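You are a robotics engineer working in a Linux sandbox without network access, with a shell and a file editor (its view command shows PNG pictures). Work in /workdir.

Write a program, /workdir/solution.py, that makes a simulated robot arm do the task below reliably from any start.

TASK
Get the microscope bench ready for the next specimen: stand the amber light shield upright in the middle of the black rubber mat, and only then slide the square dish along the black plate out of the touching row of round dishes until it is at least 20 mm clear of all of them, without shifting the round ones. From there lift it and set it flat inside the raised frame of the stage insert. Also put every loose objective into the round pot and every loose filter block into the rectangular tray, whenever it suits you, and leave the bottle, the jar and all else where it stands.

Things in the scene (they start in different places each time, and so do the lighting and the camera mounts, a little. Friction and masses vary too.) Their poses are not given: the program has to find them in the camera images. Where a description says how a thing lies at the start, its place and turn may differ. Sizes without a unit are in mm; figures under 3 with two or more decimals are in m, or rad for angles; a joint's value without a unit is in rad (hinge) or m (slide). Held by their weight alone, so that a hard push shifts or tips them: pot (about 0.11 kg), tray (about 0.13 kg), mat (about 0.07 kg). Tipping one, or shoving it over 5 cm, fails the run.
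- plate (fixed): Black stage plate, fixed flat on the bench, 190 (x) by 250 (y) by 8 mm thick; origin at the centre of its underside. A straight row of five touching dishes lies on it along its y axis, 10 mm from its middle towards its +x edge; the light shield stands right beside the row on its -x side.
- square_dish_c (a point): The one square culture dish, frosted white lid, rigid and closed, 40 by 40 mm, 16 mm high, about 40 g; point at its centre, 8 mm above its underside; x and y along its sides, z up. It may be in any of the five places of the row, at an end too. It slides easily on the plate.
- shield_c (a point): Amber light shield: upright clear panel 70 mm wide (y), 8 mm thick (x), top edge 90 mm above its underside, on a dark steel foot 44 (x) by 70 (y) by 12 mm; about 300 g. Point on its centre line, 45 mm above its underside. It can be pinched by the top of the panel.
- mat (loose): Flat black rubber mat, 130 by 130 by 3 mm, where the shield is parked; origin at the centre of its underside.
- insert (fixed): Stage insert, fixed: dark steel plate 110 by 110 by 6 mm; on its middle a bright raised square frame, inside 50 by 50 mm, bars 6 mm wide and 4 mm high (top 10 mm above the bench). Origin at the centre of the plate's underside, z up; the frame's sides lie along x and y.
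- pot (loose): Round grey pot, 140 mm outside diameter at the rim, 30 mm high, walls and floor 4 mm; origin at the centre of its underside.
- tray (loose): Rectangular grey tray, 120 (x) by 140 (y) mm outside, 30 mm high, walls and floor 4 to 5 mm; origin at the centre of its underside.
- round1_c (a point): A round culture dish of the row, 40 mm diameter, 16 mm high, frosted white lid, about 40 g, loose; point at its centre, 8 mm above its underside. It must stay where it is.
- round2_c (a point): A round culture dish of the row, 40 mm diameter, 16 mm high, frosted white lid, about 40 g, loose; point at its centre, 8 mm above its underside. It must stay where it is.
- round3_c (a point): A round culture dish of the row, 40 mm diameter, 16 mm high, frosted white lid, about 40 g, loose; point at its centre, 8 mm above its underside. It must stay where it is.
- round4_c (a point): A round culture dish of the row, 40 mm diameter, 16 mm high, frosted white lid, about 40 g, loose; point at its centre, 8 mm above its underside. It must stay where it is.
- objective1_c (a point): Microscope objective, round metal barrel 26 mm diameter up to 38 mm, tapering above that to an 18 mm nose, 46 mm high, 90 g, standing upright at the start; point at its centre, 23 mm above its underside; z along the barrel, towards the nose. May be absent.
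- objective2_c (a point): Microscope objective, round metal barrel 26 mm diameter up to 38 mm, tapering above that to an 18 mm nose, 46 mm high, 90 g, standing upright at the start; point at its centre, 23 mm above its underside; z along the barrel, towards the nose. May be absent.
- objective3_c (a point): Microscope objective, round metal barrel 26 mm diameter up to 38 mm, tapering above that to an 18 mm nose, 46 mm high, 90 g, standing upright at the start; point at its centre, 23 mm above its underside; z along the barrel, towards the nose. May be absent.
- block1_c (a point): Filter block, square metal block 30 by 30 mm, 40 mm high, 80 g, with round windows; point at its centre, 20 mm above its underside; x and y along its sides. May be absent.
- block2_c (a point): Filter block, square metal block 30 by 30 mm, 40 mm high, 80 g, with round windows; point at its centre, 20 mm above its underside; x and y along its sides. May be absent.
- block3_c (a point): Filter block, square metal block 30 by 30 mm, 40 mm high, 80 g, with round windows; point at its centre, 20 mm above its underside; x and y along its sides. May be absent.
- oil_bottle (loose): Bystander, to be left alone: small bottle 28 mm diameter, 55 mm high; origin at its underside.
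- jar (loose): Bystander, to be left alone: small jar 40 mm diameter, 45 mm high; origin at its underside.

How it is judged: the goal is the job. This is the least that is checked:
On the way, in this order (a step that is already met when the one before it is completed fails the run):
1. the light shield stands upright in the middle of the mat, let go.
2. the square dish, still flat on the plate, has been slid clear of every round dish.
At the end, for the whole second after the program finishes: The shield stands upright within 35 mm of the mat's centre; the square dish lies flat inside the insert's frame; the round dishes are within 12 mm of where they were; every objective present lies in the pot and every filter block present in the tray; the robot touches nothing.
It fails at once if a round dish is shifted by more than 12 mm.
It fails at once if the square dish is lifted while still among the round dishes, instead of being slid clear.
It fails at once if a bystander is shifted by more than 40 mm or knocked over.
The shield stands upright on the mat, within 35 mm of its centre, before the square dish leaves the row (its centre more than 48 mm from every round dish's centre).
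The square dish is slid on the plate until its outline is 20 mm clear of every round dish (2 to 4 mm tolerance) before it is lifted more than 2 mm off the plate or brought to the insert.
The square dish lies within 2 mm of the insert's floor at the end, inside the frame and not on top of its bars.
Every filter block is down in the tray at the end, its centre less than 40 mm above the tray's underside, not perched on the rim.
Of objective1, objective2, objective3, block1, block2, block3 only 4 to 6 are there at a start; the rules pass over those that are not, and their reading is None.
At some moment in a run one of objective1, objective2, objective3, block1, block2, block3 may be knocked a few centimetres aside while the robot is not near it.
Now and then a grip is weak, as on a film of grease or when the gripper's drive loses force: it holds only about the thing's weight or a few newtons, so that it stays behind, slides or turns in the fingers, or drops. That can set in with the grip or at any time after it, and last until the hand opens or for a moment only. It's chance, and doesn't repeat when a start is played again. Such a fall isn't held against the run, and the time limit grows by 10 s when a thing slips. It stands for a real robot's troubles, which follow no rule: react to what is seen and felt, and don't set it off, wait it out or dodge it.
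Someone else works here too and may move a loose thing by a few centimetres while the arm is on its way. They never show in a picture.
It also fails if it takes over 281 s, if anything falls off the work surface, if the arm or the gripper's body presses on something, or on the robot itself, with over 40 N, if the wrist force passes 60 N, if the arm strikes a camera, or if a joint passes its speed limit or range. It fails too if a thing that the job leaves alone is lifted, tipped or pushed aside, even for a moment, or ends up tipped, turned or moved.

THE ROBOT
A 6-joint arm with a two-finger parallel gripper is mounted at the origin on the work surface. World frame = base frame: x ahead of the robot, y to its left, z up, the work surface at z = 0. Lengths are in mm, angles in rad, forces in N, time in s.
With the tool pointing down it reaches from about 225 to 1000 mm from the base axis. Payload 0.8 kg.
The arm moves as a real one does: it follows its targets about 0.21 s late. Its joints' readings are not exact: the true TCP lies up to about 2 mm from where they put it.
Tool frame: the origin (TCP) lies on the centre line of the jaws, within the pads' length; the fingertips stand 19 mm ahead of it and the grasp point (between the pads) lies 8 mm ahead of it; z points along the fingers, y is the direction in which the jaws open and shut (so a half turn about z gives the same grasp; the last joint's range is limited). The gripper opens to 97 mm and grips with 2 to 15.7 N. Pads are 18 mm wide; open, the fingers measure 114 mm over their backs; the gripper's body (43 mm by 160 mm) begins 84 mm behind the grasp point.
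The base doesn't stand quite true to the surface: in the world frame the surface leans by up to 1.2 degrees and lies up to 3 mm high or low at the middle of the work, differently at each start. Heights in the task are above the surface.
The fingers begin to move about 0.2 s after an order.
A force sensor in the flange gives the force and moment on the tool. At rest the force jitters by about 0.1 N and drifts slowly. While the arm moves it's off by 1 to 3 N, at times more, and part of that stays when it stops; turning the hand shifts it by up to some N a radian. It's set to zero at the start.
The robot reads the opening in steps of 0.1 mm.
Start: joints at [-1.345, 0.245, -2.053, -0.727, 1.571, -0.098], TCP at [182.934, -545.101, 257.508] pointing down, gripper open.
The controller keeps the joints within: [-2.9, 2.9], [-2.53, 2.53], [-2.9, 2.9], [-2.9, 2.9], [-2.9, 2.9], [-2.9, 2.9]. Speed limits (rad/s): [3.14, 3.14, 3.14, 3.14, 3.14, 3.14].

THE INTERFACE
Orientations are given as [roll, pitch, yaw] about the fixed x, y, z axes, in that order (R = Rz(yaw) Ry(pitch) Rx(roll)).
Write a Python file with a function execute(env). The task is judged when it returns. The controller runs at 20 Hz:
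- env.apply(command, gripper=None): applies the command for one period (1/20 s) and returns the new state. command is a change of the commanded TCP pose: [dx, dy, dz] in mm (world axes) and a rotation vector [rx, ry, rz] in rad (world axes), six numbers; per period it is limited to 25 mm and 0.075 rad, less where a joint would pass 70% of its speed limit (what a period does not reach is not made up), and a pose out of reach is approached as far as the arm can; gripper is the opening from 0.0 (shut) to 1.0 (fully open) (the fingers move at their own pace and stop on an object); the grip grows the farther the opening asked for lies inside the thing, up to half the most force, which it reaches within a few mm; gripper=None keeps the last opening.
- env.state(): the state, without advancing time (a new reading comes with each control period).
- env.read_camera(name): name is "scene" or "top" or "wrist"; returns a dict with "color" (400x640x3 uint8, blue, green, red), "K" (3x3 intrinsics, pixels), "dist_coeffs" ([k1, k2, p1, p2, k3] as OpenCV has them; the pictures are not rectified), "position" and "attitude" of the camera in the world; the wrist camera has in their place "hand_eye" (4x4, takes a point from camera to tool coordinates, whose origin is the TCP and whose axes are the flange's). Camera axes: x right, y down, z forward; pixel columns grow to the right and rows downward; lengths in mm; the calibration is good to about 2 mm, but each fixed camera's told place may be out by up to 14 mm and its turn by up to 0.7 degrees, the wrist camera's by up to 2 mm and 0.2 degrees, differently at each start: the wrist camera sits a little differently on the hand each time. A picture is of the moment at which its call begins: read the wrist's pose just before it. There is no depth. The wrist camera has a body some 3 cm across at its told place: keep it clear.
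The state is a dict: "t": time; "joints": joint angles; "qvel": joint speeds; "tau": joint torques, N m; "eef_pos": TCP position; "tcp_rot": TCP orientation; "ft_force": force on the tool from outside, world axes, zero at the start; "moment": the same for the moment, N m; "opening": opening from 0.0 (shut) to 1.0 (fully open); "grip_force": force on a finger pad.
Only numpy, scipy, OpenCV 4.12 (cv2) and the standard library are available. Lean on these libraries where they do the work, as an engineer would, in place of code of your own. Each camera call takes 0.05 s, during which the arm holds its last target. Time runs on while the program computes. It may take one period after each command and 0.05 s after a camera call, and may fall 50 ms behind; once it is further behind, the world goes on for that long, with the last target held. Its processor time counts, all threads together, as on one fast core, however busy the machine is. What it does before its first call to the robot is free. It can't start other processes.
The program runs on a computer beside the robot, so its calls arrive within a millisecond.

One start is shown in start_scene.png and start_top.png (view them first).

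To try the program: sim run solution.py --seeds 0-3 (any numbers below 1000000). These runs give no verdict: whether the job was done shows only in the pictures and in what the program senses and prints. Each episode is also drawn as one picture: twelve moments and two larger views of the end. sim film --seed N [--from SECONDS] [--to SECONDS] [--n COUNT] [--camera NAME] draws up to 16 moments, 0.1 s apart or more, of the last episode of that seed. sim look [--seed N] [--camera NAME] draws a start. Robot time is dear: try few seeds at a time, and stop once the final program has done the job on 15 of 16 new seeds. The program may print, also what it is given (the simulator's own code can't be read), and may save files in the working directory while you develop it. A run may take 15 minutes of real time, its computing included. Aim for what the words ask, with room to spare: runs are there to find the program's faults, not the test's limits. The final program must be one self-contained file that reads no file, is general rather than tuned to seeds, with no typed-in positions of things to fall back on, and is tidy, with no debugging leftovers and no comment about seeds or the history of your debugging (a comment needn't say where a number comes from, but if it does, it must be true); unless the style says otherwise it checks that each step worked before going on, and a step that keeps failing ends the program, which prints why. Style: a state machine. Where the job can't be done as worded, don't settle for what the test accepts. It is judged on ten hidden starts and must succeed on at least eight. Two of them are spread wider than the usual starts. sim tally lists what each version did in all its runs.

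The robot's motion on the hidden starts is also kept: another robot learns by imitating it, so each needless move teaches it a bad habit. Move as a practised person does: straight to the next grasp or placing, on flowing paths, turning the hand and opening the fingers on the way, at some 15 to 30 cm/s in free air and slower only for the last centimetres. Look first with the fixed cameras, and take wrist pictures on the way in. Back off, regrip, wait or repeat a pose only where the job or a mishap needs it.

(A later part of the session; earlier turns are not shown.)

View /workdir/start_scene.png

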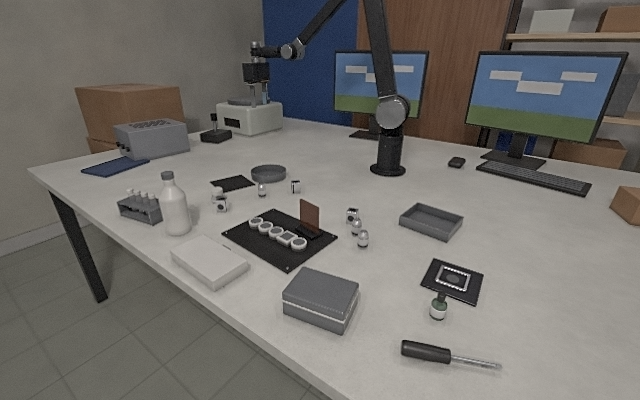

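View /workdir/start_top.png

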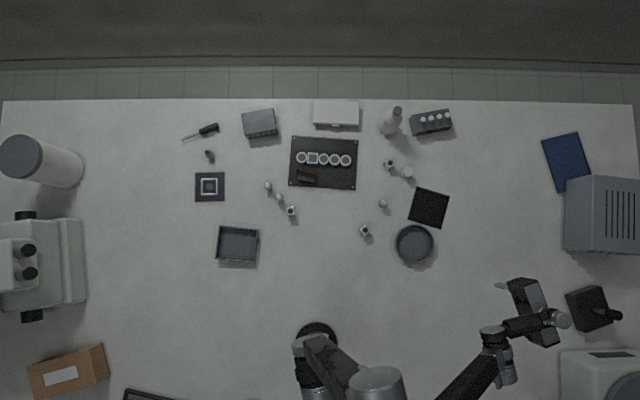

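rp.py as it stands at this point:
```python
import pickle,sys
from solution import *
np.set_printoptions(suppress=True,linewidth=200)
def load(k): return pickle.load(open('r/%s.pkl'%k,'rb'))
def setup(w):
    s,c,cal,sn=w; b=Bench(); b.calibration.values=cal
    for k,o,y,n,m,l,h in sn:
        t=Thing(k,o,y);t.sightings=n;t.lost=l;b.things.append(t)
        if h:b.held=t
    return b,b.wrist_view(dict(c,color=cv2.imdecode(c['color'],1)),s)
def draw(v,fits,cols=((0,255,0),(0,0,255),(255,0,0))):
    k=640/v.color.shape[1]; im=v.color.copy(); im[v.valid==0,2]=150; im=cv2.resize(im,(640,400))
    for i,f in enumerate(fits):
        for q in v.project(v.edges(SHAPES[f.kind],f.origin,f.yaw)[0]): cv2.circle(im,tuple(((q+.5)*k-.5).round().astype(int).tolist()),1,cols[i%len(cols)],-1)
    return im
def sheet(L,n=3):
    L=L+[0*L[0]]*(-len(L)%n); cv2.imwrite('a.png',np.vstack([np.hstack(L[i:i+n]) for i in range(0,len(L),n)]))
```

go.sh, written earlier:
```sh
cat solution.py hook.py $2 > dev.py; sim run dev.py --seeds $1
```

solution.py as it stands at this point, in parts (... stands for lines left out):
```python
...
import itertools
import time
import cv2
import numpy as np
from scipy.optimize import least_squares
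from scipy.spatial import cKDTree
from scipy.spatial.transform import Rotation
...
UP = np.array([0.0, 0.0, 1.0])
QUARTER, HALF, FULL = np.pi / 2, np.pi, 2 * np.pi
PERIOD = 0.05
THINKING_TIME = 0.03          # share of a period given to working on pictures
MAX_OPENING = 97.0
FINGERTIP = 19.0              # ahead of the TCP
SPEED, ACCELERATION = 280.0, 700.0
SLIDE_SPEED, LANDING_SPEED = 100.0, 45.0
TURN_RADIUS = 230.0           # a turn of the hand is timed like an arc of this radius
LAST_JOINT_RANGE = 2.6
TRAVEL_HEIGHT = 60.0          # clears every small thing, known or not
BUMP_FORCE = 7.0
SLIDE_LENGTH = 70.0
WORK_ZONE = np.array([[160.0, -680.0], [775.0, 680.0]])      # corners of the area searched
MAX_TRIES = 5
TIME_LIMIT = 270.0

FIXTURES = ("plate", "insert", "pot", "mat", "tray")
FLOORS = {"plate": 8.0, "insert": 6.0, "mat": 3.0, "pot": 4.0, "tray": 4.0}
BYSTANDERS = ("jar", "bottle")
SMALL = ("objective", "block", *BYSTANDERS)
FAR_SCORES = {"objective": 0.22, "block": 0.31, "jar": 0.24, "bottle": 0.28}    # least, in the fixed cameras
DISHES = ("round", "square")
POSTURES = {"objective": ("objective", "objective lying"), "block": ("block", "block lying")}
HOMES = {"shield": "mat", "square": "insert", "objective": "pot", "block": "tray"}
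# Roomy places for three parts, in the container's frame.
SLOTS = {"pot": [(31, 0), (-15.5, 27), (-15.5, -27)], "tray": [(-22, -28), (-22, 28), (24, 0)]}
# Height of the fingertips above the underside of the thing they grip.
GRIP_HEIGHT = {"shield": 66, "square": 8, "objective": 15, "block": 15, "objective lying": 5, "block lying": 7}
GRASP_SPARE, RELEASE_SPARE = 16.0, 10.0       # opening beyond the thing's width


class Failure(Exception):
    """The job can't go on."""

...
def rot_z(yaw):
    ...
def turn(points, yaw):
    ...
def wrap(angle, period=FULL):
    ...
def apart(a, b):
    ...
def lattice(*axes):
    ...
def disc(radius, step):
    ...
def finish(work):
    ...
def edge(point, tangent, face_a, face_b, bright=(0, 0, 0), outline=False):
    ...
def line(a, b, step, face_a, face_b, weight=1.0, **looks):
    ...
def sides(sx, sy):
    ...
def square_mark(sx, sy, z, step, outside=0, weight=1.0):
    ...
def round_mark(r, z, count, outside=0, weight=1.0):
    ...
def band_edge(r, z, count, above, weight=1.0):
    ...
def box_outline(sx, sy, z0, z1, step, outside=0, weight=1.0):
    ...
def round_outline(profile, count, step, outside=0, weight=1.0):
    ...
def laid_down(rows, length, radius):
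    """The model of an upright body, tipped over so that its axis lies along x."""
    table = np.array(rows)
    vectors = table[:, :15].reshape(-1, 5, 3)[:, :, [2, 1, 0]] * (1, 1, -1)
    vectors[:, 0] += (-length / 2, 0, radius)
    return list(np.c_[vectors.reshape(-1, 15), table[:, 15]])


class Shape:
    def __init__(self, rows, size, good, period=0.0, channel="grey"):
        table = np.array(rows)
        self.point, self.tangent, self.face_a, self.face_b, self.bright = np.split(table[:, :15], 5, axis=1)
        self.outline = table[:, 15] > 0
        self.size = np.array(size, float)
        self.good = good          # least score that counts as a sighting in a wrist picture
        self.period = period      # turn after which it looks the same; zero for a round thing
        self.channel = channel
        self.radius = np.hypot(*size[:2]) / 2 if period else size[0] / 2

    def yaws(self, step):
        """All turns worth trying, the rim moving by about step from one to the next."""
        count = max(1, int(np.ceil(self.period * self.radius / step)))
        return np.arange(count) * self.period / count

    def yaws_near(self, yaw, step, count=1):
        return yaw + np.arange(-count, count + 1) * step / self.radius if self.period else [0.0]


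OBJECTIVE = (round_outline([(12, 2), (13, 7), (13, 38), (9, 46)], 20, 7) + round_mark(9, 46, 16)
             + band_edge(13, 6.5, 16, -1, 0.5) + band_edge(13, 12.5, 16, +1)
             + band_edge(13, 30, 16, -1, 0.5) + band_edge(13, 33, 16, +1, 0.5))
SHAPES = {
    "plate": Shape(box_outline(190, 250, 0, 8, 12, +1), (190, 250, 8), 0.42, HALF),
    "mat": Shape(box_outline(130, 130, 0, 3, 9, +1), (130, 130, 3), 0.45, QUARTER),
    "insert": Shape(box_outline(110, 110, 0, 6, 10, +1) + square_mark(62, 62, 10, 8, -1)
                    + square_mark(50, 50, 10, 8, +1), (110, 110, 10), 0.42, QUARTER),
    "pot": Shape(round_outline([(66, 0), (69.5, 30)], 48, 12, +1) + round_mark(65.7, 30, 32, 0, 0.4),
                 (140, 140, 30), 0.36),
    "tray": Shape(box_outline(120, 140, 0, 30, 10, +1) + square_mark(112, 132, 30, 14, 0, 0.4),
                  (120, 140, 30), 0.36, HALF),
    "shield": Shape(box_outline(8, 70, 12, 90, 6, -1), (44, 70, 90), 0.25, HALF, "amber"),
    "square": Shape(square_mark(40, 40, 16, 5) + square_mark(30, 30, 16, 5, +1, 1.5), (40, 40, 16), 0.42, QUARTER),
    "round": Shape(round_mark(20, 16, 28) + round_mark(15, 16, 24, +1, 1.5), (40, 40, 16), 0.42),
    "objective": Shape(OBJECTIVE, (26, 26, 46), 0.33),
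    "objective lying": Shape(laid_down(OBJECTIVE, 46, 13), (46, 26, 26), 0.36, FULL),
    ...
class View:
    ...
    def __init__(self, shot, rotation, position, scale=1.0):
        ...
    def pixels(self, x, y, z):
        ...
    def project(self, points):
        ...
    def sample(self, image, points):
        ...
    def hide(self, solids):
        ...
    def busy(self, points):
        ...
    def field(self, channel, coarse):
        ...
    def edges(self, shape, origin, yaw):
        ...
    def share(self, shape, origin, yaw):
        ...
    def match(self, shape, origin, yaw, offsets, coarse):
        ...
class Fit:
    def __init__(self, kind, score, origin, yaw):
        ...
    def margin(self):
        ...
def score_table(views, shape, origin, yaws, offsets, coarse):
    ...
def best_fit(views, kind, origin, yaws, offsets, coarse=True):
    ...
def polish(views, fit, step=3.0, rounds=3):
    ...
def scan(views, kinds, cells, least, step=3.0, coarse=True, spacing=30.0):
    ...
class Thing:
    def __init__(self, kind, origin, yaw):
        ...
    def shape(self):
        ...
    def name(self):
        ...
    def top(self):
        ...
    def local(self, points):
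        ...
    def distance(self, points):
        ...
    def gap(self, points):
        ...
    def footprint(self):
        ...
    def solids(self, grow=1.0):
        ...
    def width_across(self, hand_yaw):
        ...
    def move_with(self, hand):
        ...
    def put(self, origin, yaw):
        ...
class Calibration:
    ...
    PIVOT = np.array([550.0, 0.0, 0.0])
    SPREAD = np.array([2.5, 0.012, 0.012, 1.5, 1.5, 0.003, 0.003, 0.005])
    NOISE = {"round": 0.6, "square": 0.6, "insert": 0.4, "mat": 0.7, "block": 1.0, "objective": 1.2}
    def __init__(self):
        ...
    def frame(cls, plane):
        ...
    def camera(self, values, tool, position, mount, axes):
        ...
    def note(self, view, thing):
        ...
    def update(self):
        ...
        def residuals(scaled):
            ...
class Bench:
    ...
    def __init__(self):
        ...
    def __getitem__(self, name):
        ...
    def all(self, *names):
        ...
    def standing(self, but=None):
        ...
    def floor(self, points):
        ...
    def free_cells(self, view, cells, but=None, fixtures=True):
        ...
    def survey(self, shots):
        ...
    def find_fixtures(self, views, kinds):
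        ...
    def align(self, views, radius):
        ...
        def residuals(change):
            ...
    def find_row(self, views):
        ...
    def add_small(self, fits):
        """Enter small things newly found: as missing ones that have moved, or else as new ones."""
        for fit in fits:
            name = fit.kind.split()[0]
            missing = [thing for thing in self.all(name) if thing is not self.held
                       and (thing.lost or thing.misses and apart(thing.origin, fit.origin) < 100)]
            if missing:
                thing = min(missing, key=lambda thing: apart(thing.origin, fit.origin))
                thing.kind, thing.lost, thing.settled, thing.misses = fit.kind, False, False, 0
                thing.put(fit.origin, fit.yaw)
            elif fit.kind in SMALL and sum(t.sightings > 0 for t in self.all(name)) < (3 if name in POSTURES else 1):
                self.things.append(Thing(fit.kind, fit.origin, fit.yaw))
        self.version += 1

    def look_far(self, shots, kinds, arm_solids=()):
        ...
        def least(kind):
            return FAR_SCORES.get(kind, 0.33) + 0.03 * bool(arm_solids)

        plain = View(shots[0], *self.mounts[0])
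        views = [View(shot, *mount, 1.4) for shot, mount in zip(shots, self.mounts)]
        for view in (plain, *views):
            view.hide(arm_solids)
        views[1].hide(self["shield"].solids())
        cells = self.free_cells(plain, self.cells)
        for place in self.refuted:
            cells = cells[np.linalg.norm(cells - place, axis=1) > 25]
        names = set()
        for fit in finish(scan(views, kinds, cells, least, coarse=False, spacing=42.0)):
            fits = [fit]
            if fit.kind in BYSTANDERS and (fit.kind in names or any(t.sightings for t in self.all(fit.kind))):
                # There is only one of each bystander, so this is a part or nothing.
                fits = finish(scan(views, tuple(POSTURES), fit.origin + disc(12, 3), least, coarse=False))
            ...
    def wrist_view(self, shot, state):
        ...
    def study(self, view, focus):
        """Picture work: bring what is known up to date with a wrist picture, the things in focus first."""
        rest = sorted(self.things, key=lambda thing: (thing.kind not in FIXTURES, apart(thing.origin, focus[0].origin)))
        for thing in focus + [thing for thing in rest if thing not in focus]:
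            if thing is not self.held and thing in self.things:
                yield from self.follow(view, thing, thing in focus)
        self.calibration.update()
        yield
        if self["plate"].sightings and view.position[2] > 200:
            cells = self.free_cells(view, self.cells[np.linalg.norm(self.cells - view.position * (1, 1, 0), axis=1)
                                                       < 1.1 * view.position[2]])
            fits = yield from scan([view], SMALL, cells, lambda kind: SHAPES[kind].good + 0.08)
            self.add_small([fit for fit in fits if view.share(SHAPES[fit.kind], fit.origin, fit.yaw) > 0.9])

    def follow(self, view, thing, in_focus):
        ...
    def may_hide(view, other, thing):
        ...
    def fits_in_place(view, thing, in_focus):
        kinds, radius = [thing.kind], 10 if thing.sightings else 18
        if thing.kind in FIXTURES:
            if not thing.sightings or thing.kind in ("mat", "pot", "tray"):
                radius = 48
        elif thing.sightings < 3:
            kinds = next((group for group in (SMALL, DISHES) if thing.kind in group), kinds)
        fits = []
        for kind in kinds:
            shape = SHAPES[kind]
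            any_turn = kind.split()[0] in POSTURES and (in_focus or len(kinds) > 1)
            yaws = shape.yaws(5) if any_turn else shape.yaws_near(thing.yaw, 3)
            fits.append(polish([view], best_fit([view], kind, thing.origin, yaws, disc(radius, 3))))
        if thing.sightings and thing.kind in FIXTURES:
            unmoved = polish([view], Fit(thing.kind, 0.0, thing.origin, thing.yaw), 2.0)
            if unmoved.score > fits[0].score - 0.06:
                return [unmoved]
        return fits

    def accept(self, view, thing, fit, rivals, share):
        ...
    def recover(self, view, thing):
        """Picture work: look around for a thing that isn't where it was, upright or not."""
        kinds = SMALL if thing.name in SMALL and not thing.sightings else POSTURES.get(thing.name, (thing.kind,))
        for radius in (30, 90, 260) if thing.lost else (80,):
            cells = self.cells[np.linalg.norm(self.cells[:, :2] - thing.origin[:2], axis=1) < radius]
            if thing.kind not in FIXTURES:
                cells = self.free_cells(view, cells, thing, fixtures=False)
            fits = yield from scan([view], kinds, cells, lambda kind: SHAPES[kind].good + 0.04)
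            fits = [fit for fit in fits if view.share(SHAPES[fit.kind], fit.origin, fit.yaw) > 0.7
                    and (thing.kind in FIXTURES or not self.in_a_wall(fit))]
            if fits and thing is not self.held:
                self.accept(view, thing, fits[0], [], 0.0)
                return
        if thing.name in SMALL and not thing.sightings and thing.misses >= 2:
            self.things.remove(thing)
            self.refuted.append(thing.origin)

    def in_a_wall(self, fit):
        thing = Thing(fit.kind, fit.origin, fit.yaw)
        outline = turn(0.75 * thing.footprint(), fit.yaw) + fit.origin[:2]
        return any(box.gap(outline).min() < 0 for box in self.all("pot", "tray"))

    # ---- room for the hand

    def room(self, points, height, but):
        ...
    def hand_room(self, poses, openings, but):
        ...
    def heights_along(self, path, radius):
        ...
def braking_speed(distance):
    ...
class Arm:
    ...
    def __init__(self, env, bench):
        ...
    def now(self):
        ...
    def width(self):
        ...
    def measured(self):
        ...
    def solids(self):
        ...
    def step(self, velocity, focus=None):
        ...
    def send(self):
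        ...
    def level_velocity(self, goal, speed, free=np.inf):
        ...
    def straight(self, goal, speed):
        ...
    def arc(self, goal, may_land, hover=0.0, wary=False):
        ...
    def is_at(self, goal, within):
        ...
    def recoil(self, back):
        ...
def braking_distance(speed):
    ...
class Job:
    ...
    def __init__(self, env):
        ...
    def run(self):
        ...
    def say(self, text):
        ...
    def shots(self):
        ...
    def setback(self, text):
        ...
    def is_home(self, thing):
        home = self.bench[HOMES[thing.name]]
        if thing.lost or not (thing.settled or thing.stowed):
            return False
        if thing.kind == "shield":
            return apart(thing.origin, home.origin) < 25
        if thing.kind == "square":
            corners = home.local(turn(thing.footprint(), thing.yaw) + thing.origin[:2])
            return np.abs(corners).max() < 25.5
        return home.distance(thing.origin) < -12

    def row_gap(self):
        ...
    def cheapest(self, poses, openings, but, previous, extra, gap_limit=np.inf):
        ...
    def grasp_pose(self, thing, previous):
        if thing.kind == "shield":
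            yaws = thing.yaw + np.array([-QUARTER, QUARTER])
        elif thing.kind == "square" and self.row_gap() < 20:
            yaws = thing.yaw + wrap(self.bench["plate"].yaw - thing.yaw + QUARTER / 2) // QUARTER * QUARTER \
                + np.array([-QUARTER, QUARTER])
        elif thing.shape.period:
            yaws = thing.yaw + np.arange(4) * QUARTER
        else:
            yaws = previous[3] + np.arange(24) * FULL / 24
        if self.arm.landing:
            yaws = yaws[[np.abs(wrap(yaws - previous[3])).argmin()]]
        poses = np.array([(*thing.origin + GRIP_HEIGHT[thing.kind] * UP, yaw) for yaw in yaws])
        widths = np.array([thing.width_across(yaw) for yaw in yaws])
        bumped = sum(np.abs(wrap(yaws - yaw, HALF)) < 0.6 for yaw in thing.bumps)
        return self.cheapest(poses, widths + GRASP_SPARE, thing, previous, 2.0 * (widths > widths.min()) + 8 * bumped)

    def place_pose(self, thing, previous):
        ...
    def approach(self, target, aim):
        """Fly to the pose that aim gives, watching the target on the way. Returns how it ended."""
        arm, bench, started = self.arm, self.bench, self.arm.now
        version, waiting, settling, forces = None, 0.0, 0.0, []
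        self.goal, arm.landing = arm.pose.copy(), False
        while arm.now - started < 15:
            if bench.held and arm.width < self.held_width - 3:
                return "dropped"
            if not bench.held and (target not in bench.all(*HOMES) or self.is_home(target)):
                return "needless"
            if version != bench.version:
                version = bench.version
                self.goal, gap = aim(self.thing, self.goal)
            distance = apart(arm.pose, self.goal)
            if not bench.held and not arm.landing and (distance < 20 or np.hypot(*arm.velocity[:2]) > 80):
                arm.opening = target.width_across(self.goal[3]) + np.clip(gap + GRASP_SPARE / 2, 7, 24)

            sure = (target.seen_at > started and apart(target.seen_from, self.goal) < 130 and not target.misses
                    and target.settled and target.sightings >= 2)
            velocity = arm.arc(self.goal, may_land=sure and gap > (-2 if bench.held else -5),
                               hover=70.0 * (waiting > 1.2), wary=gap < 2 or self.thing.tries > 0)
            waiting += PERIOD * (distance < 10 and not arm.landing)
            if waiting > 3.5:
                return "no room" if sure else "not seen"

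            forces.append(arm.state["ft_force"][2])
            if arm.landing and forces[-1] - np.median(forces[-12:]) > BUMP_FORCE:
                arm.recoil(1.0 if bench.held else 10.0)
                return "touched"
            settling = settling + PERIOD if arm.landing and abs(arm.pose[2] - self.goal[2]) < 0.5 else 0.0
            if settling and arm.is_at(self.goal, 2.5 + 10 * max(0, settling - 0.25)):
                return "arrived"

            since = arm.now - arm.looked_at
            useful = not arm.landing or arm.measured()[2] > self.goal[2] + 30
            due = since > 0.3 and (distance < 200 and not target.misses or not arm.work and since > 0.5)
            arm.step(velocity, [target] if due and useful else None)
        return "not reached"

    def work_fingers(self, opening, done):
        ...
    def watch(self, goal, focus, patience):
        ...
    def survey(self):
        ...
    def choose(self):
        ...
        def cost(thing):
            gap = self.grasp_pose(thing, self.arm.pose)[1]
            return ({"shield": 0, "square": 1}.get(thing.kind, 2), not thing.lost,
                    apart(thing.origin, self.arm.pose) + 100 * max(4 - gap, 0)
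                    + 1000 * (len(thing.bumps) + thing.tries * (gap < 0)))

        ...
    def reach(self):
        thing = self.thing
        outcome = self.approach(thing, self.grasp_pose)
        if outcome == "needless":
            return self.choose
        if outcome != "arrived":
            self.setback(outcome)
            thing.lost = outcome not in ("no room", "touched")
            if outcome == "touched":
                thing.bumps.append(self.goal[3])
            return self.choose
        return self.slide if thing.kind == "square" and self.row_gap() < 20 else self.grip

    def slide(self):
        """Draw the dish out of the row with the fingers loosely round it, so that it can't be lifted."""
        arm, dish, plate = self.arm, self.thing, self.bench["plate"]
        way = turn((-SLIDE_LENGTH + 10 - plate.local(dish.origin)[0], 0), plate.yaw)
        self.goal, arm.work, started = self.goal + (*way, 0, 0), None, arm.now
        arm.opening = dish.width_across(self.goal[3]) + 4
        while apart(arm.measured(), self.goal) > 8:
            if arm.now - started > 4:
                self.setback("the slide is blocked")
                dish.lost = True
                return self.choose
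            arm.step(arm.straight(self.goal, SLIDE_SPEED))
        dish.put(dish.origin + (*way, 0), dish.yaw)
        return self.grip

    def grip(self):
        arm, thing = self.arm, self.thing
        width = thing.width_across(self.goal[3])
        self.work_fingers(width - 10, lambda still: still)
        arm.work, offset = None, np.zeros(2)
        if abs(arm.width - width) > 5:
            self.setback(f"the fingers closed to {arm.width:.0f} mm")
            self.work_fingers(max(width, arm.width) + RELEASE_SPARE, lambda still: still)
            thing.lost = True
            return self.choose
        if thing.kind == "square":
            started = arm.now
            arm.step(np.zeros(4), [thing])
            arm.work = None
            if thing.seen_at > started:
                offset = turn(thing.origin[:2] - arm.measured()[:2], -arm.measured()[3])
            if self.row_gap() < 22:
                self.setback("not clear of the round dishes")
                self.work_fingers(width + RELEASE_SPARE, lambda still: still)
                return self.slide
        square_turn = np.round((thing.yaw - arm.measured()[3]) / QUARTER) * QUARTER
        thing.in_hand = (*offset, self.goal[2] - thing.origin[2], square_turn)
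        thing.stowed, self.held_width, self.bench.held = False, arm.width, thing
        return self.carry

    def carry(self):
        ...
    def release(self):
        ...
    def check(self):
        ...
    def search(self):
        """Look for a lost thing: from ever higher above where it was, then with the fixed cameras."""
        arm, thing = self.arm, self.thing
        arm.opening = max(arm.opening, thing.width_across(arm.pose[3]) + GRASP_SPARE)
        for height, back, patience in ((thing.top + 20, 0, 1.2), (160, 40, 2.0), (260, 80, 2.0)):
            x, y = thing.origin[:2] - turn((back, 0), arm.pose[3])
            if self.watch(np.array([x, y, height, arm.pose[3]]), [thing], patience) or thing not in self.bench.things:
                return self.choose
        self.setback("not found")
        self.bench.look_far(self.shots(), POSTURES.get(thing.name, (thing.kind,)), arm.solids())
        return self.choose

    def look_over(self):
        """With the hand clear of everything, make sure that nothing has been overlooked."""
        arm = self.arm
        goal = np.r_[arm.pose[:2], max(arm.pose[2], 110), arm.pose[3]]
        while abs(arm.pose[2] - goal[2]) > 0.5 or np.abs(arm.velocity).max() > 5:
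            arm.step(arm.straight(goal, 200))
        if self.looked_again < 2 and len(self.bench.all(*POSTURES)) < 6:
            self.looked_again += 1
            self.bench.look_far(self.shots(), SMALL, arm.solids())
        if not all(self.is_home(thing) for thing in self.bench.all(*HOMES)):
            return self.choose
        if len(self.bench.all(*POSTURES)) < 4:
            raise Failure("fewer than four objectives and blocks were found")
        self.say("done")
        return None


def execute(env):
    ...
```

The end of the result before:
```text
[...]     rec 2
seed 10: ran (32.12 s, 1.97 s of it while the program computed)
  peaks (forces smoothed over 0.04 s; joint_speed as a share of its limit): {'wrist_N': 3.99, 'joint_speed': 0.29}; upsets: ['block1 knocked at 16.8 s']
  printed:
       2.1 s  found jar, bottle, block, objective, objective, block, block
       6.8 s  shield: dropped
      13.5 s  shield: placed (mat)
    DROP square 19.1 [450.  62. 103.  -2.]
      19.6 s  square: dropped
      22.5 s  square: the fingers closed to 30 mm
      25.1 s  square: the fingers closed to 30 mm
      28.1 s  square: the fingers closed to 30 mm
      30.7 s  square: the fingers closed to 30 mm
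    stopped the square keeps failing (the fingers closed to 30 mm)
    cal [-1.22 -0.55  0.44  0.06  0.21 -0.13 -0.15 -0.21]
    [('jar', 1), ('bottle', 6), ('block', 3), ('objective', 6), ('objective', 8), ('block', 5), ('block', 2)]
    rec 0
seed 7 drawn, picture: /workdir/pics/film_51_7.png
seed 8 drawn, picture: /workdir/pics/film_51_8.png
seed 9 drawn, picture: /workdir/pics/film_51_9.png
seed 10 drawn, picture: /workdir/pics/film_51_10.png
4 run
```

```bash
cd /workdir; python3 - <<'E'
from rp import *
L=[]
for k,ts in ((0,(20.3,21,21.5,22,23,24)),(2,(45,46,47,48.5,50,52)),(3,(44,46,49))):
  r=load(k)
  for t in ts:
    w=min(r['w'],key=lambda w:abs(w[0]['t']-t));b,v=setup(w);T=[t for t in b.all('objective','block','square','tray','pot') if not t.lost]
    im=draw(v,T);cv2.putText(im,'%d %.1f'%(k,w[0]['t']),(5,20),0,.7,(0,255,255));L.append(im)
    print(k,round(w[0]['t'],1),[(t.kind,*t.origin.round().tolist(),round(polish([v],t,3).score,2)) for t in T if apart(t.origin,w[0]['eef_pos'])<130])
sheet(L,3)
for e in load(3)['ev']:
    if 42<e[0]<56: print(*e)
for e in load(2)['ev']:
    if 26<e[0]<56: print(*e)
E
```

View /workdir/a.png

```text
0 20.4 [('square', 354.0, 204.0, 6.0, 0.36), ('objective', 517.0, 163.0, 0.0, 0.56)]
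0 21.0 [('square', 354.0, 204.0, 6.0, 0.4)]
0 21.0 [('square', 354.0, 204.0, 6.0, 0.4)]
0 21.0 [('square', 354.0, 204.0, 6.0, 0.4)]
0 23.1 []
0 23.5 [('square', 353.0, 203.0, 6.0, 0.42)]
2 45.3 [('block lying', 548.0, 109.0, 8.0, 0.7), ('block', 429.0, 42.0, 0.0, 0.07)]
2 45.9 [('block lying', 548.0, 109.0, 8.0, 0.56), ('block', 429.0, 42.0, 0.0, -0.02)]
2 47.1 [('block', 429.0, 42.0, 0.0, -0.03)]
2 48.3 [('block', 429.0, 42.0, 0.0, 0.02)]
2 50.1 []
2 51.9 [('block', 379.0, 85.0, 0.0, 0.54)]
3 44.1 [('pot', 462.0, -364.0, 0.0, 0.38)]
3 45.9 [('pot', 443.0, -372.0, 0.0, 0.47)]
3 49.1 [('pot', 445.0, -372.0, 0.0, 0.46), ('objective', 661.0, -275.0, 0.0, 0.3), ('objective lying', 478.0, -391.0, 4.0, 0.34)]
42.85 choose objective [ 491.5 -365.4   63.8    0.3] 19.2
42.85 search objective [ 491.5 -365.4   63.8    0.3] 19.2
48.15 choose objective lying [ 408.  -391.5  260.2    0.3] 42.0
48.15 reach objective [ 408.  -391.5  260.2    0.3] 42.0
51.1 grip objective [ 660.8 -274.3   17.1    0.3] 50.0
51.6 carry objective [ 660.9 -273.8   16.     0.3] 25.8
54.15 release objective [ 425.3 -400.8   21.     0.8] 25.8
54.45 check objective [ 425.2 -400.7   20.4    0.8] 33.3
54.5 choose objective [ 425.1 -400.6   20.2    0.8] 34.9
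54.5 reach objective [ 425.1 -400.6   20.2    0.8] 34.9
26.2583 choose objective [ 435.8 -158.   110.9   -1.4] 19.0
26.2583 search objective [ 435.8 -158.   110.9   -1.4] 19.0
27.2583 choose objective lying [ 434.8 -113.9   98.4   -1.4] 42.0
27.2583 reach block [ 434.8 -113.9   98.4   -1.4] 42.0
28.8083 grip block [ 462.4 -117.4   17.3   -1.3] 54.0
29.3083 carry block [ 462.5 -117.4   16.    -1.3] 30.1
30.8583 choose block [492.4 161.2 112.7  -0.3] 23.4
30.8583 search block [492.4 161.2 112.7  -0.3] 23.4
31.2583 choose block lying [501.  252.8 111.    0. ] 42.4
31.2583 reach objective [501.  252.8 111.    0. ] 42.4
32.8583 grip objective [561.7 256.2  17.    0.1] 50.0
33.3583 carry objective [561.9 256.2  16.    0.1] 25.8
36.8083 release objective [ 487.8 -251.2   19.9    0.1] 25.8
37.1083 check objective [ 487.9 -251.3   19.4    0.1] 33.4
37.1583 choose objective [ 487.9 -251.3   19.3    0.1] 34.9
37.1583 reach block [ 487.9 -251.3   19.3    0.1] 34.9
39.2583 grip block [ 625.8 -315.7   17.2    0.4] 54.0
39.7583 carry block [ 626.  -315.8   16.     0.4] 30.4
43.7083 release block [504.9 342.2  22.1   0.4] 30.4
44.0083 check block [504.4 341.5  21.1   0.4] 37.8
44.0583 choose block [504.2 341.2  20.8   0.4] 39.5
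44.0583 reach block [504.2 341.2  20.8   0.4] 39.5
49.4083 choose block [429.3  41.5 132.8   0.2] 54.0
49.4083 search block [429.3  41.5 132.8   0.2] 54.0
51.4583 choose block [385.9  34.5 146.7   0.2] 54.0
51.4583 reach block [385.9  34.5 146.7   0.2] 54.0
53.5083 grip block [377.7  84.7  17.3   0.2] 54.0
54.0083 carry block [378.   84.8  15.9   0.2] 30.1
```

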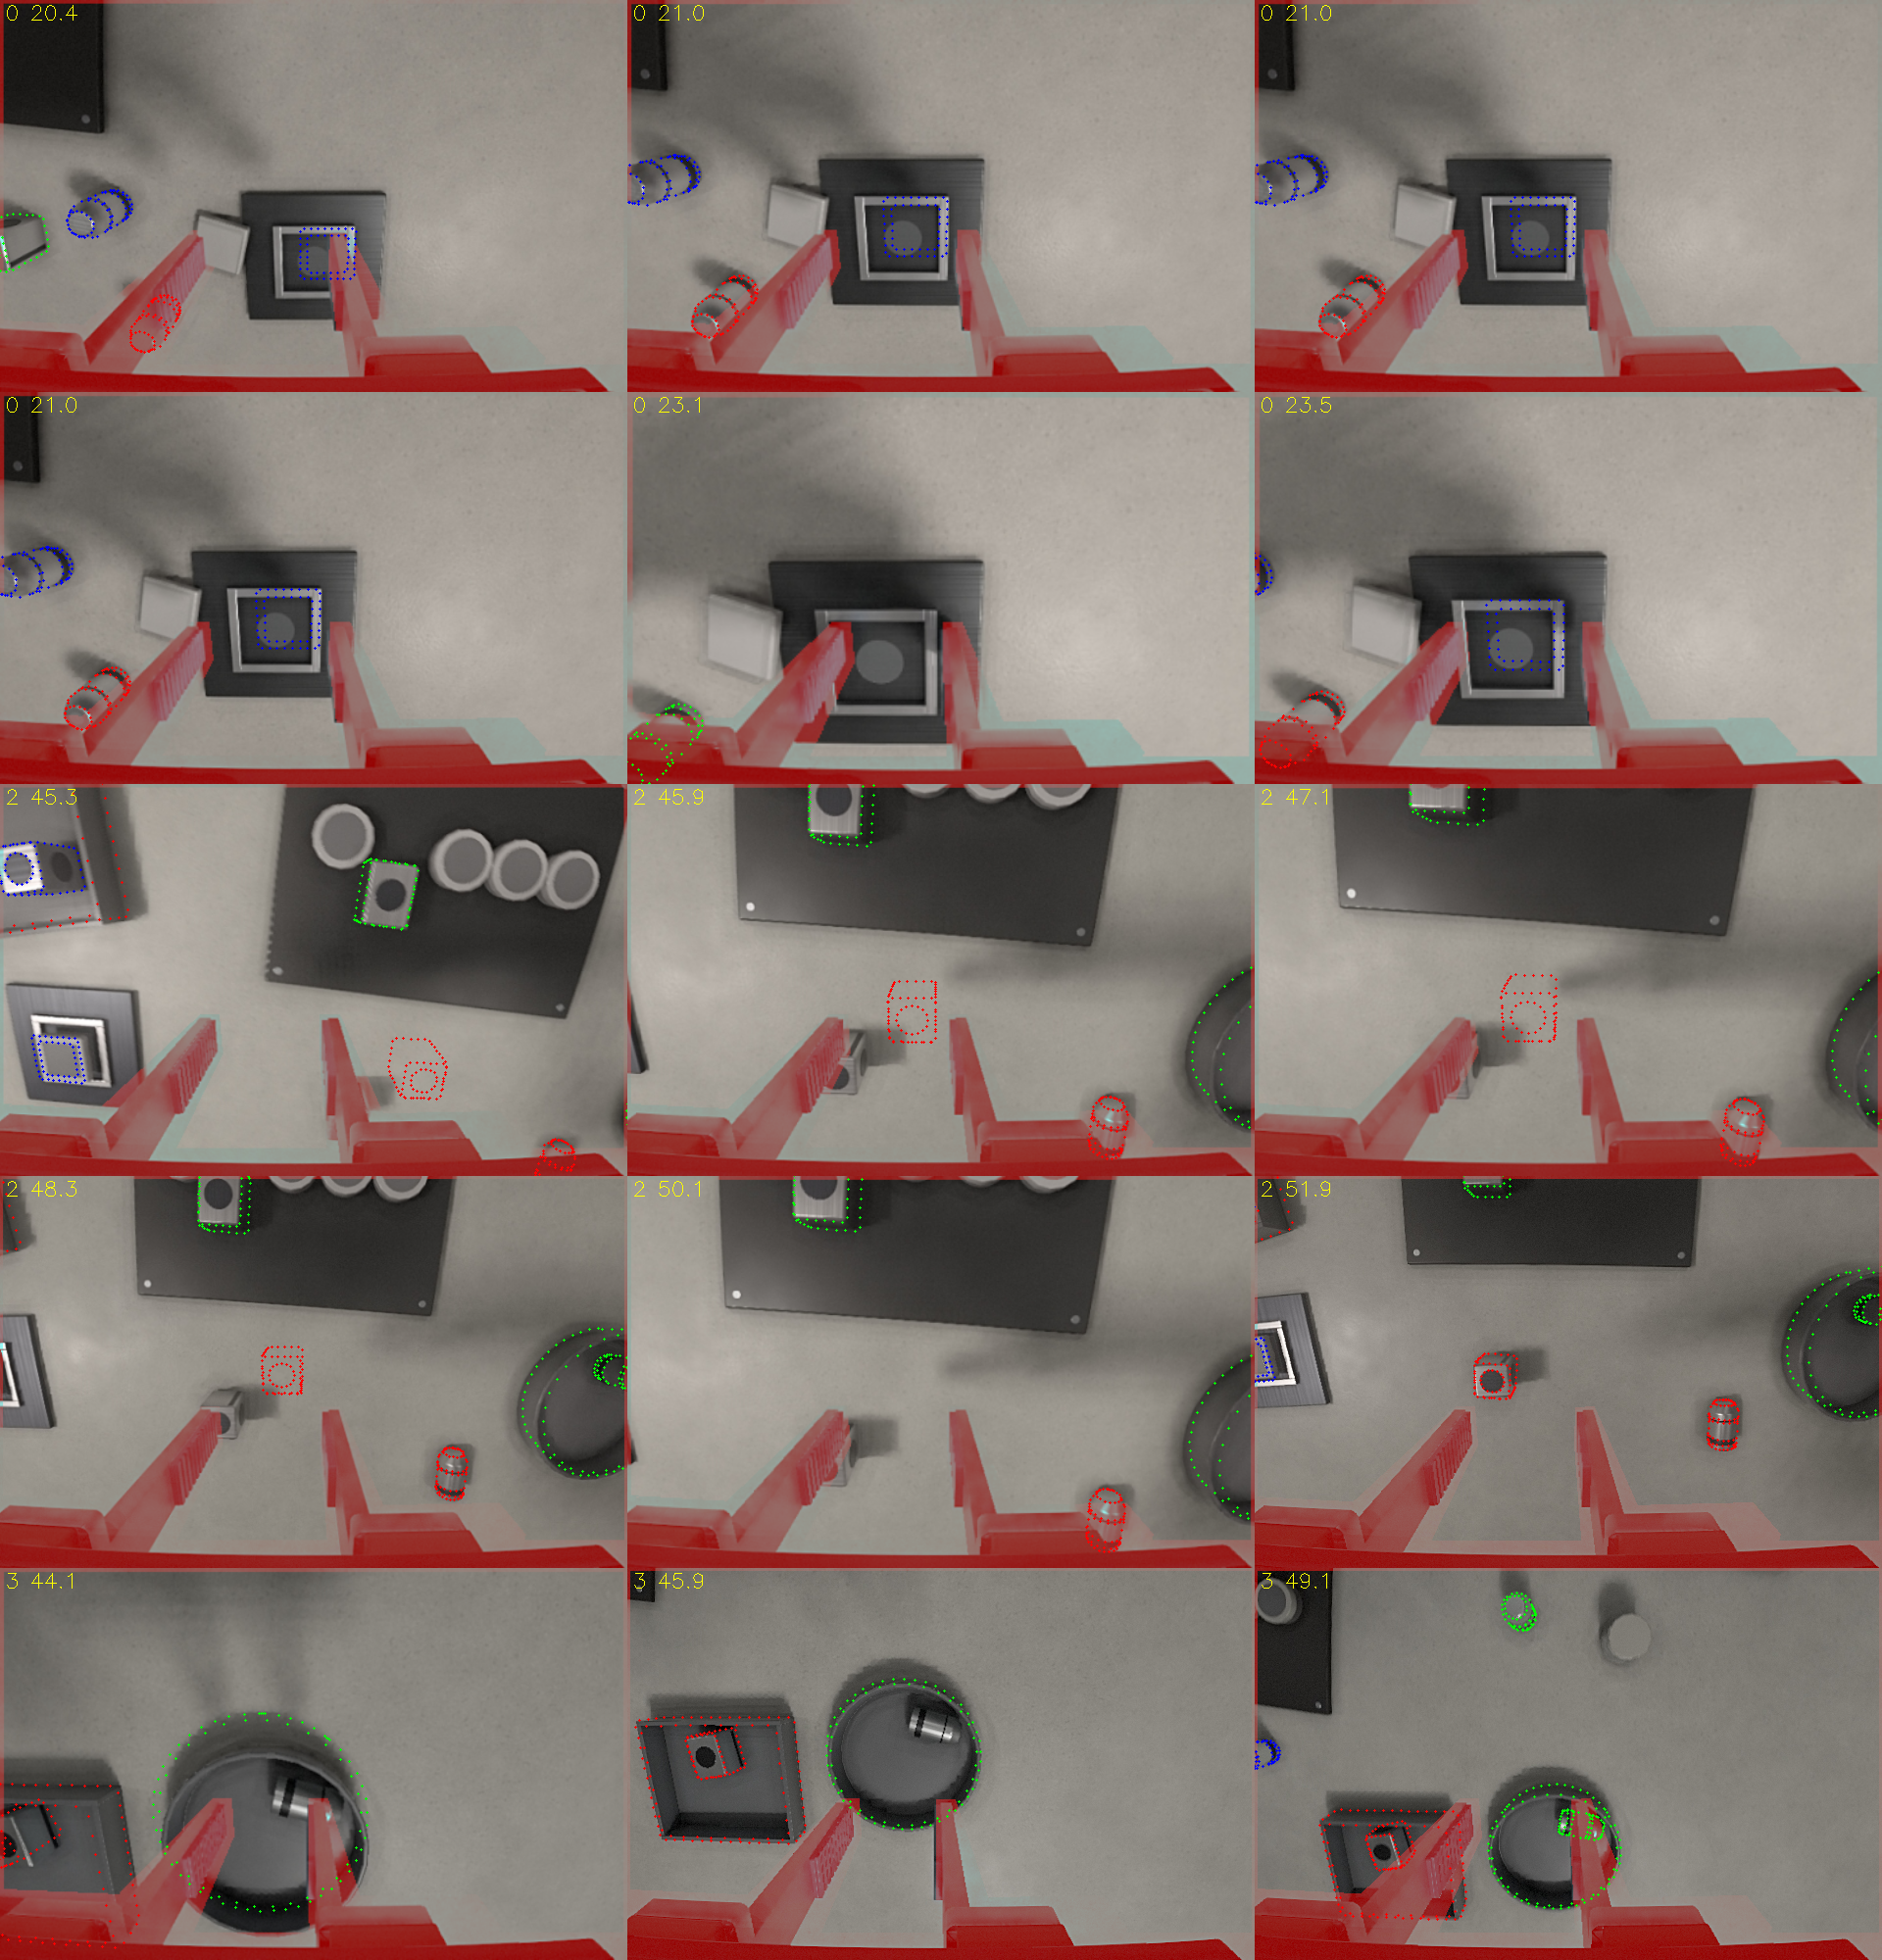

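```bash
cd /workdir; python3 - <<'E'
from rp import *
import collections
S=collections.defaultdict(list)
for k in (1,2,3):
  r=load(k)
  for w in r['w'][::2]:
    b,v=setup(w)
    for t in b.standing():
        if t.sightings>1 and t.origin[2]<10 and v.share(t.shape,t.origin,t.yaw)>.85: S[t.kind].append(polish([v],best_fit([v],t.kind,t.origin,t.shape.yaws_near(t.yaw,3),disc(6,3))).score)
for k,x in S.items(): print(k,len(x),SHAPES[k].good,np.percentile(x,[2,5,10,25,50,90]).round(2))
r=load(0); w=min(r['w'],key=lambda w:abs(w[0]['t']-21));b,v=setup(w)
SHAPES['u']=Shape(box_outline(40,40,0,16,6,0,.6)+square_mark(39.5,39.5,16,5),(40,40,16),.3,QUARTER)
for t in (20.4,21,23.5):
  w=min(r['w'],key=lambda w:abs(w[0]['t']-t));b,v=setup(w);c=b.cells[np.linalg.norm(b.cells-b['insert'].origin,axis=1)<150]
  print([(f.origin.round(),round(f.score,2)) for f in finish(scan([v],['u'],b.free_cells(v,c,b['square'],False),lambda k:.25))])
E
```

```text
tray 13 0.36 [0.52 0.53 0.54 0.55 0.58 0.65]
objective 76 0.33 [0.23 0.25 0.27 0.36 0.43 0.54]
round 142 0.42 [0.68 0.71 0.72 0.74 0.76 0.8 ]
mat 6 0.45 [0.2  0.28 0.41 0.67 0.7  0.78]
shield 3 0.25 [0.63 0.63 0.64 0.65 0.67 0.68]
square 25 0.42 [0.42 0.58 0.63 0.69 0.75 0.79]
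block 109 0.38 [0.07 0.26 0.39 0.46 0.56 0.61]
bottle 9 0.33 [0.46 0.47 0.48 0.5  0.56 0.59]
pot 14 0.36 [0.38 0.43 0.47 0.48 0.51 0.62]
jar 8 0.25 [0.27 0.27 0.28 0.3  0.35 0.44]
objective lying 29 0.36 [0.3  0.34 0.37 0.39 0.42 0.48]
block lying 23 0.42 [0.36 0.46 0.47 0.55 0.56 0.63]
plate 4 0.42 [0.73 0.73 0.73 0.73 0.75 0.79]
insert 4 0.42 [0.74 0.74 0.74 0.76 0.78 0.81]
[(array([368., 208.,   6.]), 0.63), (array([435., 196.,   0.]), 0.6), (array([328., 181.,   6.]), 0.3)]
[(array([434., 195.,   0.]), 0.54), (array([362., 213.,   6.]), 0.51), (array([331., 181.,   6.]), 0.29), (array([423., 158.,   0.]), 0.27)]
[(array([358., 208.,   6.]), 0.51), (array([433., 196.,   0.]), 0.43), (array([390., 177.,   6.]), 0.32), (array([330., 180.,   6.]), 0.28)]
```

```bash
cd /workdir; python3 - <<'E'
from rp import *
V=[]
for k in (1,2,3):
  r=load(k)
  for w in r['w'][::2]:
    b,v=setup(w)
    for t in b.standing():
        if t.kind=='objective lying' and t.origin[2]<10 and v.share(t.shape,t.origin,t.yaw)>.85: V.append((b,v,t))
def ev(n,rows):
    SHAPES['objective lying']=Shape(laid_down(rows,46,13),(46,26,26),.3,FULL);x=[];fp=[]
    for i,(b,v,t) in enumerate(V):
        x.append(polish([v],best_fit([v],t.kind,t.origin,t.shape.yaws_near(t.yaw,3),disc(6,3))).score)
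        if i%5==0:
            c=b.cells[np.linalg.norm(b.cells-t.origin,axis=1)<130]
            fp+=[f.score for f in finish(scan([v],[t.kind],b.free_cells(v,c,None,False),lambda k:.24)) if not b.in_a_wall(f)]
    print(n,np.percentile(x,[0,10,25,50,90]).round(2),np.sort(fp)[::-1][:4].round(2))
ev('base',OBJECTIVE)
ol=round_outline([(12, 0), (13, 6), (13, 38), (9, 46)], 20, 7)
for a,b_,c,d in ((6.5,12.5,30,33),(6,12,30,33),(7,13,30.5,33),(7,12.5,30.3,32.7),(6,12.5,31,33.5)):
  ev((a,b_,c,d),ol+band_edge(13,a,20,-1,1.2)+band_edge(13,b_,20,1,1.2)+band_edge(13,c,20,-1,.8)+band_edge(13,d,20,1,.8))
E
```

```text
base [0.27 0.37 0.39 0.42 0.48] [0.28 0.26 0.26 0.24]
(6.5, 12.5, 30, 33) [0.2  0.45 0.5  0.53 0.57] [0.28 0.25]
(6, 12, 30, 33) [0.2  0.46 0.49 0.52 0.57] [0.27 0.25 0.24]
(7, 13, 30.5, 33) [0.19 0.45 0.5  0.53 0.56] [0.28 0.25]
(7, 12.5, 30.3, 32.7) [0.2  0.46 0.5  0.53 0.57] [0.28 0.25]
(6, 12.5, 31, 33.5) [0.19 0.41 0.45 0.49 0.52] [0.28 0.25 0.25 0.24]
```

```bash
cd /workdir; python3 - <<'E'
s=open('solution.py').read()
def rep(a,b,n=1):
    global s
    assert s.count(a)==n,(a,s.count(a))
    s=s.replace(a,b)
a=s.index('OBJECTIVE = ('); b=s.index('SHAPES = {')
s=s[:a]+'''def objective_edges(band_weights):
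    """The barrel's outline and the edges of its two dark bands."""
    rows = round_outline([(12, 2), (13, 7), (13, 38), (9, 46)], 20, 7)
    for z, above, weight in zip((6.5, 12.5, 30, 33), (-1, +1, -1, +1), band_weights):
        rows += band_edge(13, z, 16, above, weight)
    return rows


'''+s[b:]
rep("Shape(OBJECTIVE, (26","Shape(objective_edges((0.5, 1, 0.5, 0.5)) + round_mark(9, 46, 16), (26")
rep("laid_down(OBJECTIVE, 46, 13), (46, 26, 26), 0.36","laid_down(objective_edges((1.2, 1.2, 0.8, 0.8)), 46, 13), (46, 26, 26), 0.34")
rep("(40, 40, 16), 0.42, QUARTER),\n",'(40, 40, 16), 0.52, QUARTER),\n    "square upturned": Shape(box_outline(40, 40, 0, 16, 6, 0, 0.6) + square_mark(39.5, 39.5, 16, 5),\n                             (40, 40, 16), 0.38, QUARTER),\n')
rep("(40, 40, 16), 0.42),","(40, 40, 16), 0.52),")
rep("(44, 70, 90), 0.25","(44, 70, 90), 0.33")
rep('''POSTURES = {"objective": ("objective", "objective lying"), "block": ("block", "block lying")}''','''POSTURES = {"objective": ("objective", "objective lying"), "block": ("block", "block lying"),
            "square": ("square", "square upturned"), "shield": ("shield",)}''')
rep('''SMALL = ("objective", "block", *BYSTANDERS)''','''PARTS = ("objective", "block")
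SMALL = PARTS + BYSTANDERS''')
rep("tuple(POSTURES)","PARTS");rep("(3 if name in POSTURES else 1)","(3 if name in PARTS else 1)")
rep("kind.split()[0] in POSTURES and","kind.split()[0] in PARTS and");rep("all(*POSTURES)","all(*PARTS)",2)
rep("self.shots(), POSTURES.get(thing.name, (thing.kind,))","self.shots(), POSTURES[thing.name]")
rep('''"square": 8, "objective": 15, "block": 15, "objective lying": 5, "block lying": 7}''','''"square": 8, "square upturned": 8, "objective": 15, "objective lying": 5,
               "block": 15, "block lying": 7}''')
s=s.replace('thing.kind == "square"','thing.name == "square"').replace('"square": 1}.get(thing.kind, 2)','"square": 1}.get(thing.name, 2)')
rep("for radius in (30, 90, 260) if thing.lost else (80,):","for radius in (30, 110, 280) if thing.lost else (50, 110):")
rep("apart(thing.origin, fit.origin) < 100)]","apart(thing.origin, fit.origin) < 130)]")
rep('''    def in_a_wall(self, fit):
''','''    def is_stray(self, fit):
        """Whether a match has only caught the insert's frame or a container's wall."""
        if fit.kind == "square upturned" and apart(fit.origin, self["insert"].origin) < 45:
            return True
''');rep("self.in_a_wall(fit)","self.is_stray(fit)")
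rep("self.row_gap() < 20","self.row_gap() < ROW_GAP",2);rep("self.row_gap() < 22","self.row_gap() < ROW_GAP")
rep("SLIDE_LENGTH = 70.0\n","ROW_GAP = 22.0                # least gap to the round dishes before the square one is lifted\nSLIDE_ENDS = (-60.0, 70.0)    # plate x to which the dish is slid, on either side of the row\n")
rep('''        way = turn((-SLIDE_LENGTH + 10 - plate.local(dish.origin)[0], 0), plate.yaw)
''','''        x = plate.local(dish.origin)[0]
        way = turn((SLIDE_ENDS[int(x > 25)] - x, 0), plate.yaw)
''')
rep('''            if waiting > 3.5:
''','''            if waiting > 3.5 or not bench.held and target.misses >= 2 and distance < 40 and not arm.work:
''')
rep('''((thing.top + 20, 0, 1.2), (160, 40, 2.0), (260, 80, 2.0)):
            x, y = thing.origin[:2] - turn((back, 0), arm.pose[3])
            if self.watch(np.array([x, y, height, arm.pose[3]]), [thing], patience) or thing not in self.bench.things:
''','''((thing.top + 35, 40, 1.5), (200, 100, 2.0), (260, -60, 2.5)):
            x, y = thing.origin[:2] - turn((back, 0), arm.pose[3])
            goal, focus = np.array([x, y, height, arm.pose[3]]), [*self.bench.all("pot", "tray"), thing]
            if self.watch(goal, focus, patience) or thing not in self.bench.things:
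''')
rep("apart(thing.origin, focus[0].origin)","apart(thing.origin, focus[-1].origin)")
rep('''        if thing.kind == "shield":
            return apart''','''        if thing.name == "shield":
            return apart''')
open('solution.py','w').write(s)
E
rm -f r/*; sh go.sh 20-27
```

```text
seed 20: ran (45.19 s, 2.54 s of it while the program computed)
  peaks (forces smoothed over 0.04 s; joint_speed as a share of its limit): {'wrist_N': 10.76, 'joint_speed': 0.44}; upsets: ['mat was moved 26 mm at 8.5 s']
  printed:
       2.2 s  found bottle, objective, objective, block, block, jar
      10.6 s  shield: placed (mat)
      18.9 s  square: placed (insert)
      24.8 s  objective: placed (pot)
      31.3 s  block: placed (tray)
      36.5 s  block: placed (tray)
      42.5 s  objective: placed (pot)
      43.3 s  done
    cal [ 1.08  0.69 -0.74 -0.02  0.53 -0.1  -0.02 -0.28]
    [('bottle', 5), ('objective', 18), ('objective', 18), ('block', 20), ('block', 13), ('jar', 16)]
    rec 1
seed 21: ran (49.51 s, 1.71 s of it while the program computed)
  peaks (forces smoothed over 0.04 s; joint_speed as a share of its limit): {'wrist_N': 8.78, 'joint_speed': 0.46}; upsets: ['objective2 knocked at 41.8 s']
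  printed:
       1.3 s  found block, block, bottle, objective, objective, objective
       8.4 s  shield: placed (mat)
      15.0 s  square: placed (insert)
      21.3 s  objective: placed (pot)
      27.1 s  objective: placed (pot)
      33.1 s  block: placed (tray)
      39.5 s  objective: placed (pot)
      46.7 s  block: placed (tray)
      47.5 s  done
    cal [ 0.17 -0.89 -0.56  0.06  1.62  0.19 -0.19 -0.28]
    [('block', 25), ('block', 12), ('bottle', 7), ('objective', 22), ('objective', 22), ('objective', 41)]
    rec 2
seed 22: ran (47.56 s, 2.16 s of it while the program computed)
  peaks (forces smoothed over 0.04 s; joint_speed as a share of its limit): {'wrist_N': 8.74, 'joint_speed': 0.39}
  printed:
       1.7 s  found bottle, block, block, objective, block, jar
       8.8 s  shield: placed (mat)
      16.0 s  square: placed (insert)
      21.2 s  block: placed (tray)
      28.5 s  objective: placed (pot)
      36.1 s  block: placed (tray)
      44.7 s  block: placed (tray)
      45.5 s  done
    cal [-3.27 -0.27 -0.3   1.23  1.33  0.08 -0.25 -0.2 ]
    [('bottle', 17), ('block', 18), ('block', 23), ('objective', 10), ('block', 20), ('jar', 5)]
    rec 0
seed 23: ran (65.76 s, 1.81 s of it while the program computed)
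  peaks (forces smoothed over 0.04 s; joint_speed as a share of its limit): {'wrist_N': 6.63, 'joint_speed': 0.37}; upsets: ['mat was moved 27 mm at 11.1 s', 'block2 knocked at 34.2 s']
  printed:
       1.8 s  found jar, block, bottle, block, objective, objective, block, objective
       6.8 s  shield: dropped
      13.5 s  shield: placed (mat)
      18.3 s  square: dropped
      24.4 s  square: placed (insert)
      30.1 s  objective: placed (pot)
      37.0 s  block: placed (tray)
      42.2 s  block: placed (tray)
      49.7 s  objective: placed (pot)
      56.7 s  block: placed (tray)
      63.5 s  objective: placed (pot)
      64.3 s  done
    cal [ 3.68  0.39 -0.61  0.51  0.91  0.05 -0.05 -0.36]
    [('jar', 9), ('block', 23), ('bottle', 5), ('block', 28), ('objective', 16), ('objective', 20), ('block', 18), ('objective', 39)]
    rec 3
seed 24: ran (66.3 s, 1.95 s of it while the program computed)
  peaks (forces smoothed over 0.04 s; joint_speed as a share of its limit): {'wrist_N': 11.72, 'joint_speed': 0.54}; upsets: ['mat was moved 35 mm at 10.9 s', 'objective3 knocked at 30.7 s']
  printed:
       1.9 s  found block, block, objective, block, objective, bottle, objective, jar
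       6.4 s  shield: dropped
      13.5 s  shield: placed (mat)
      21.1 s  square: placed (insert)
      27.2 s  objective: placed (pot)
      33.9 s  block: placed (tray)
      37.0 s  block: dropped
      43.7 s  block: placed (tray)
      50.7 s  objective: placed (pot)
      57.0 s  objective: placed (pot)
      64.0 s  block: placed (tray)
      64.8 s  done
    cal [-0.08  0.71  0.98 -0.92  2.78 -0.01 -0.25 -0.24]
    [('block', 17), ('block', 48), ('objective', 22), ('block', 21), ('objective', 36), ('bottle', 12), ('objective', 32), ('jar', 5)]
    rec 5
seed 25: ran (67.99 s, 1.74 s of it while the program computed)
  peaks (forces smoothed over 0.04 s; joint_speed as a share of its limit): {'wrist_N': 9.53, 'joint_speed': 0.53}
  printed:
       1.7 s  found block, block, objective, objective, objective, bottle, jar
       9.9 s  shield: placed (mat)
      17.4 s  square: placed (insert)
      24.1 s  objective: placed (pot)
      29.8 s  objective: placed (pot)
      33.0 s  objective: dropped
      42.6 s  objective: placed (pot)
      48.1 s  block: placed (tray)
      56.1 s  block: placed (tray)
      65.7 s  block: placed (tray)
      66.5 s  done
    cal [-1.17 -0.77 -0.32  1.31  2.32 -0.08 -0.18 -0.26]
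    [('block', 14), ('block', 22), ('objective', 26), ('objective', 30), ('objective', 27), ('bottle', 8), ('block', 32)]
    rec 4
seed 26: ran (51.62 s, 2.17 s of it while the program computed)
  peaks (forces smoothed over 0.04 s; joint_speed as a share of its limit): {'wrist_N': 15.3, 'joint_speed': 0.5}
  printed:
       1.9 s  found bottle, objective, block, objective, objective, jar, block
       9.8 s  shield: placed (mat)
      16.6 s  square: placed (insert)
      23.2 s  objective: placed (pot)
      28.7 s  objective: placed (pot)
      34.2 s  objective: placed (pot)
      40.4 s  block: placed (tray)
      47.5 s  block: placed (tray)
      49.7 s  done
    cal [-3.43  0.03 -0.49  0.64  0.39 -0.25  0.12 -0.45]
    [('bottle', 4), ('objective', 13), ('block', 12), ('objective', 22), ('objective', 30), ('jar', 6), ('block', 25)]
    rec 6
seed 27: ran (61.87 s, 1.67 s of it while the program computed)
  peaks (forces smoothed over 0.04 s; joint_speed as a share of its limit): {'wrist_N': 7.76, 'joint_speed': 0.3}; upsets: ['mat was moved 32 mm at 2.8 s']
  printed:
       1.7 s  found bottle, block, block, jar, objective, objective, objective, block
       9.2 s  shield: placed (mat)
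      15.9 s  square: placed (insert)
      22.5 s  objective: placed (pot)
      28.5 s  block: placed (tray)
      34.6 s  objective: placed (pot)
      40.3 s  objective: placed (pot)
      49.4 s  block: placed (tray)
      59.6 s  block: placed (tray)
      60.4 s  done
    cal [ 1.1   0.89  0.69  0.31  0.49  0.17 -0.21 -0.24]
    [('bottle', 12), ('block', 20), ('block', 19), ('jar', 15), ('objective', 42), ('objective', 24), ('objective', 29), ('block', 22)]
    rec 7
seed 20 drawn, picture: /workdir/pics/film_59_20.png
seed 21 drawn, picture: /workdir/pics/film_59_21.png
seed 22 drawn, picture: /workdir/pics/film_59_22.png
seed 23 drawn, picture: /workdir/pics/film_59_23.png
seed 24 drawn, picture: /workdir/pics/film_59_24.png
seed 25 drawn, picture: /workdir/pics/film_59_25.png
seed 26 drawn, picture: /workdir/pics/film_59_26.png
seed 27 drawn, picture: /workdir/pics/film_59_27.png
8 run
```

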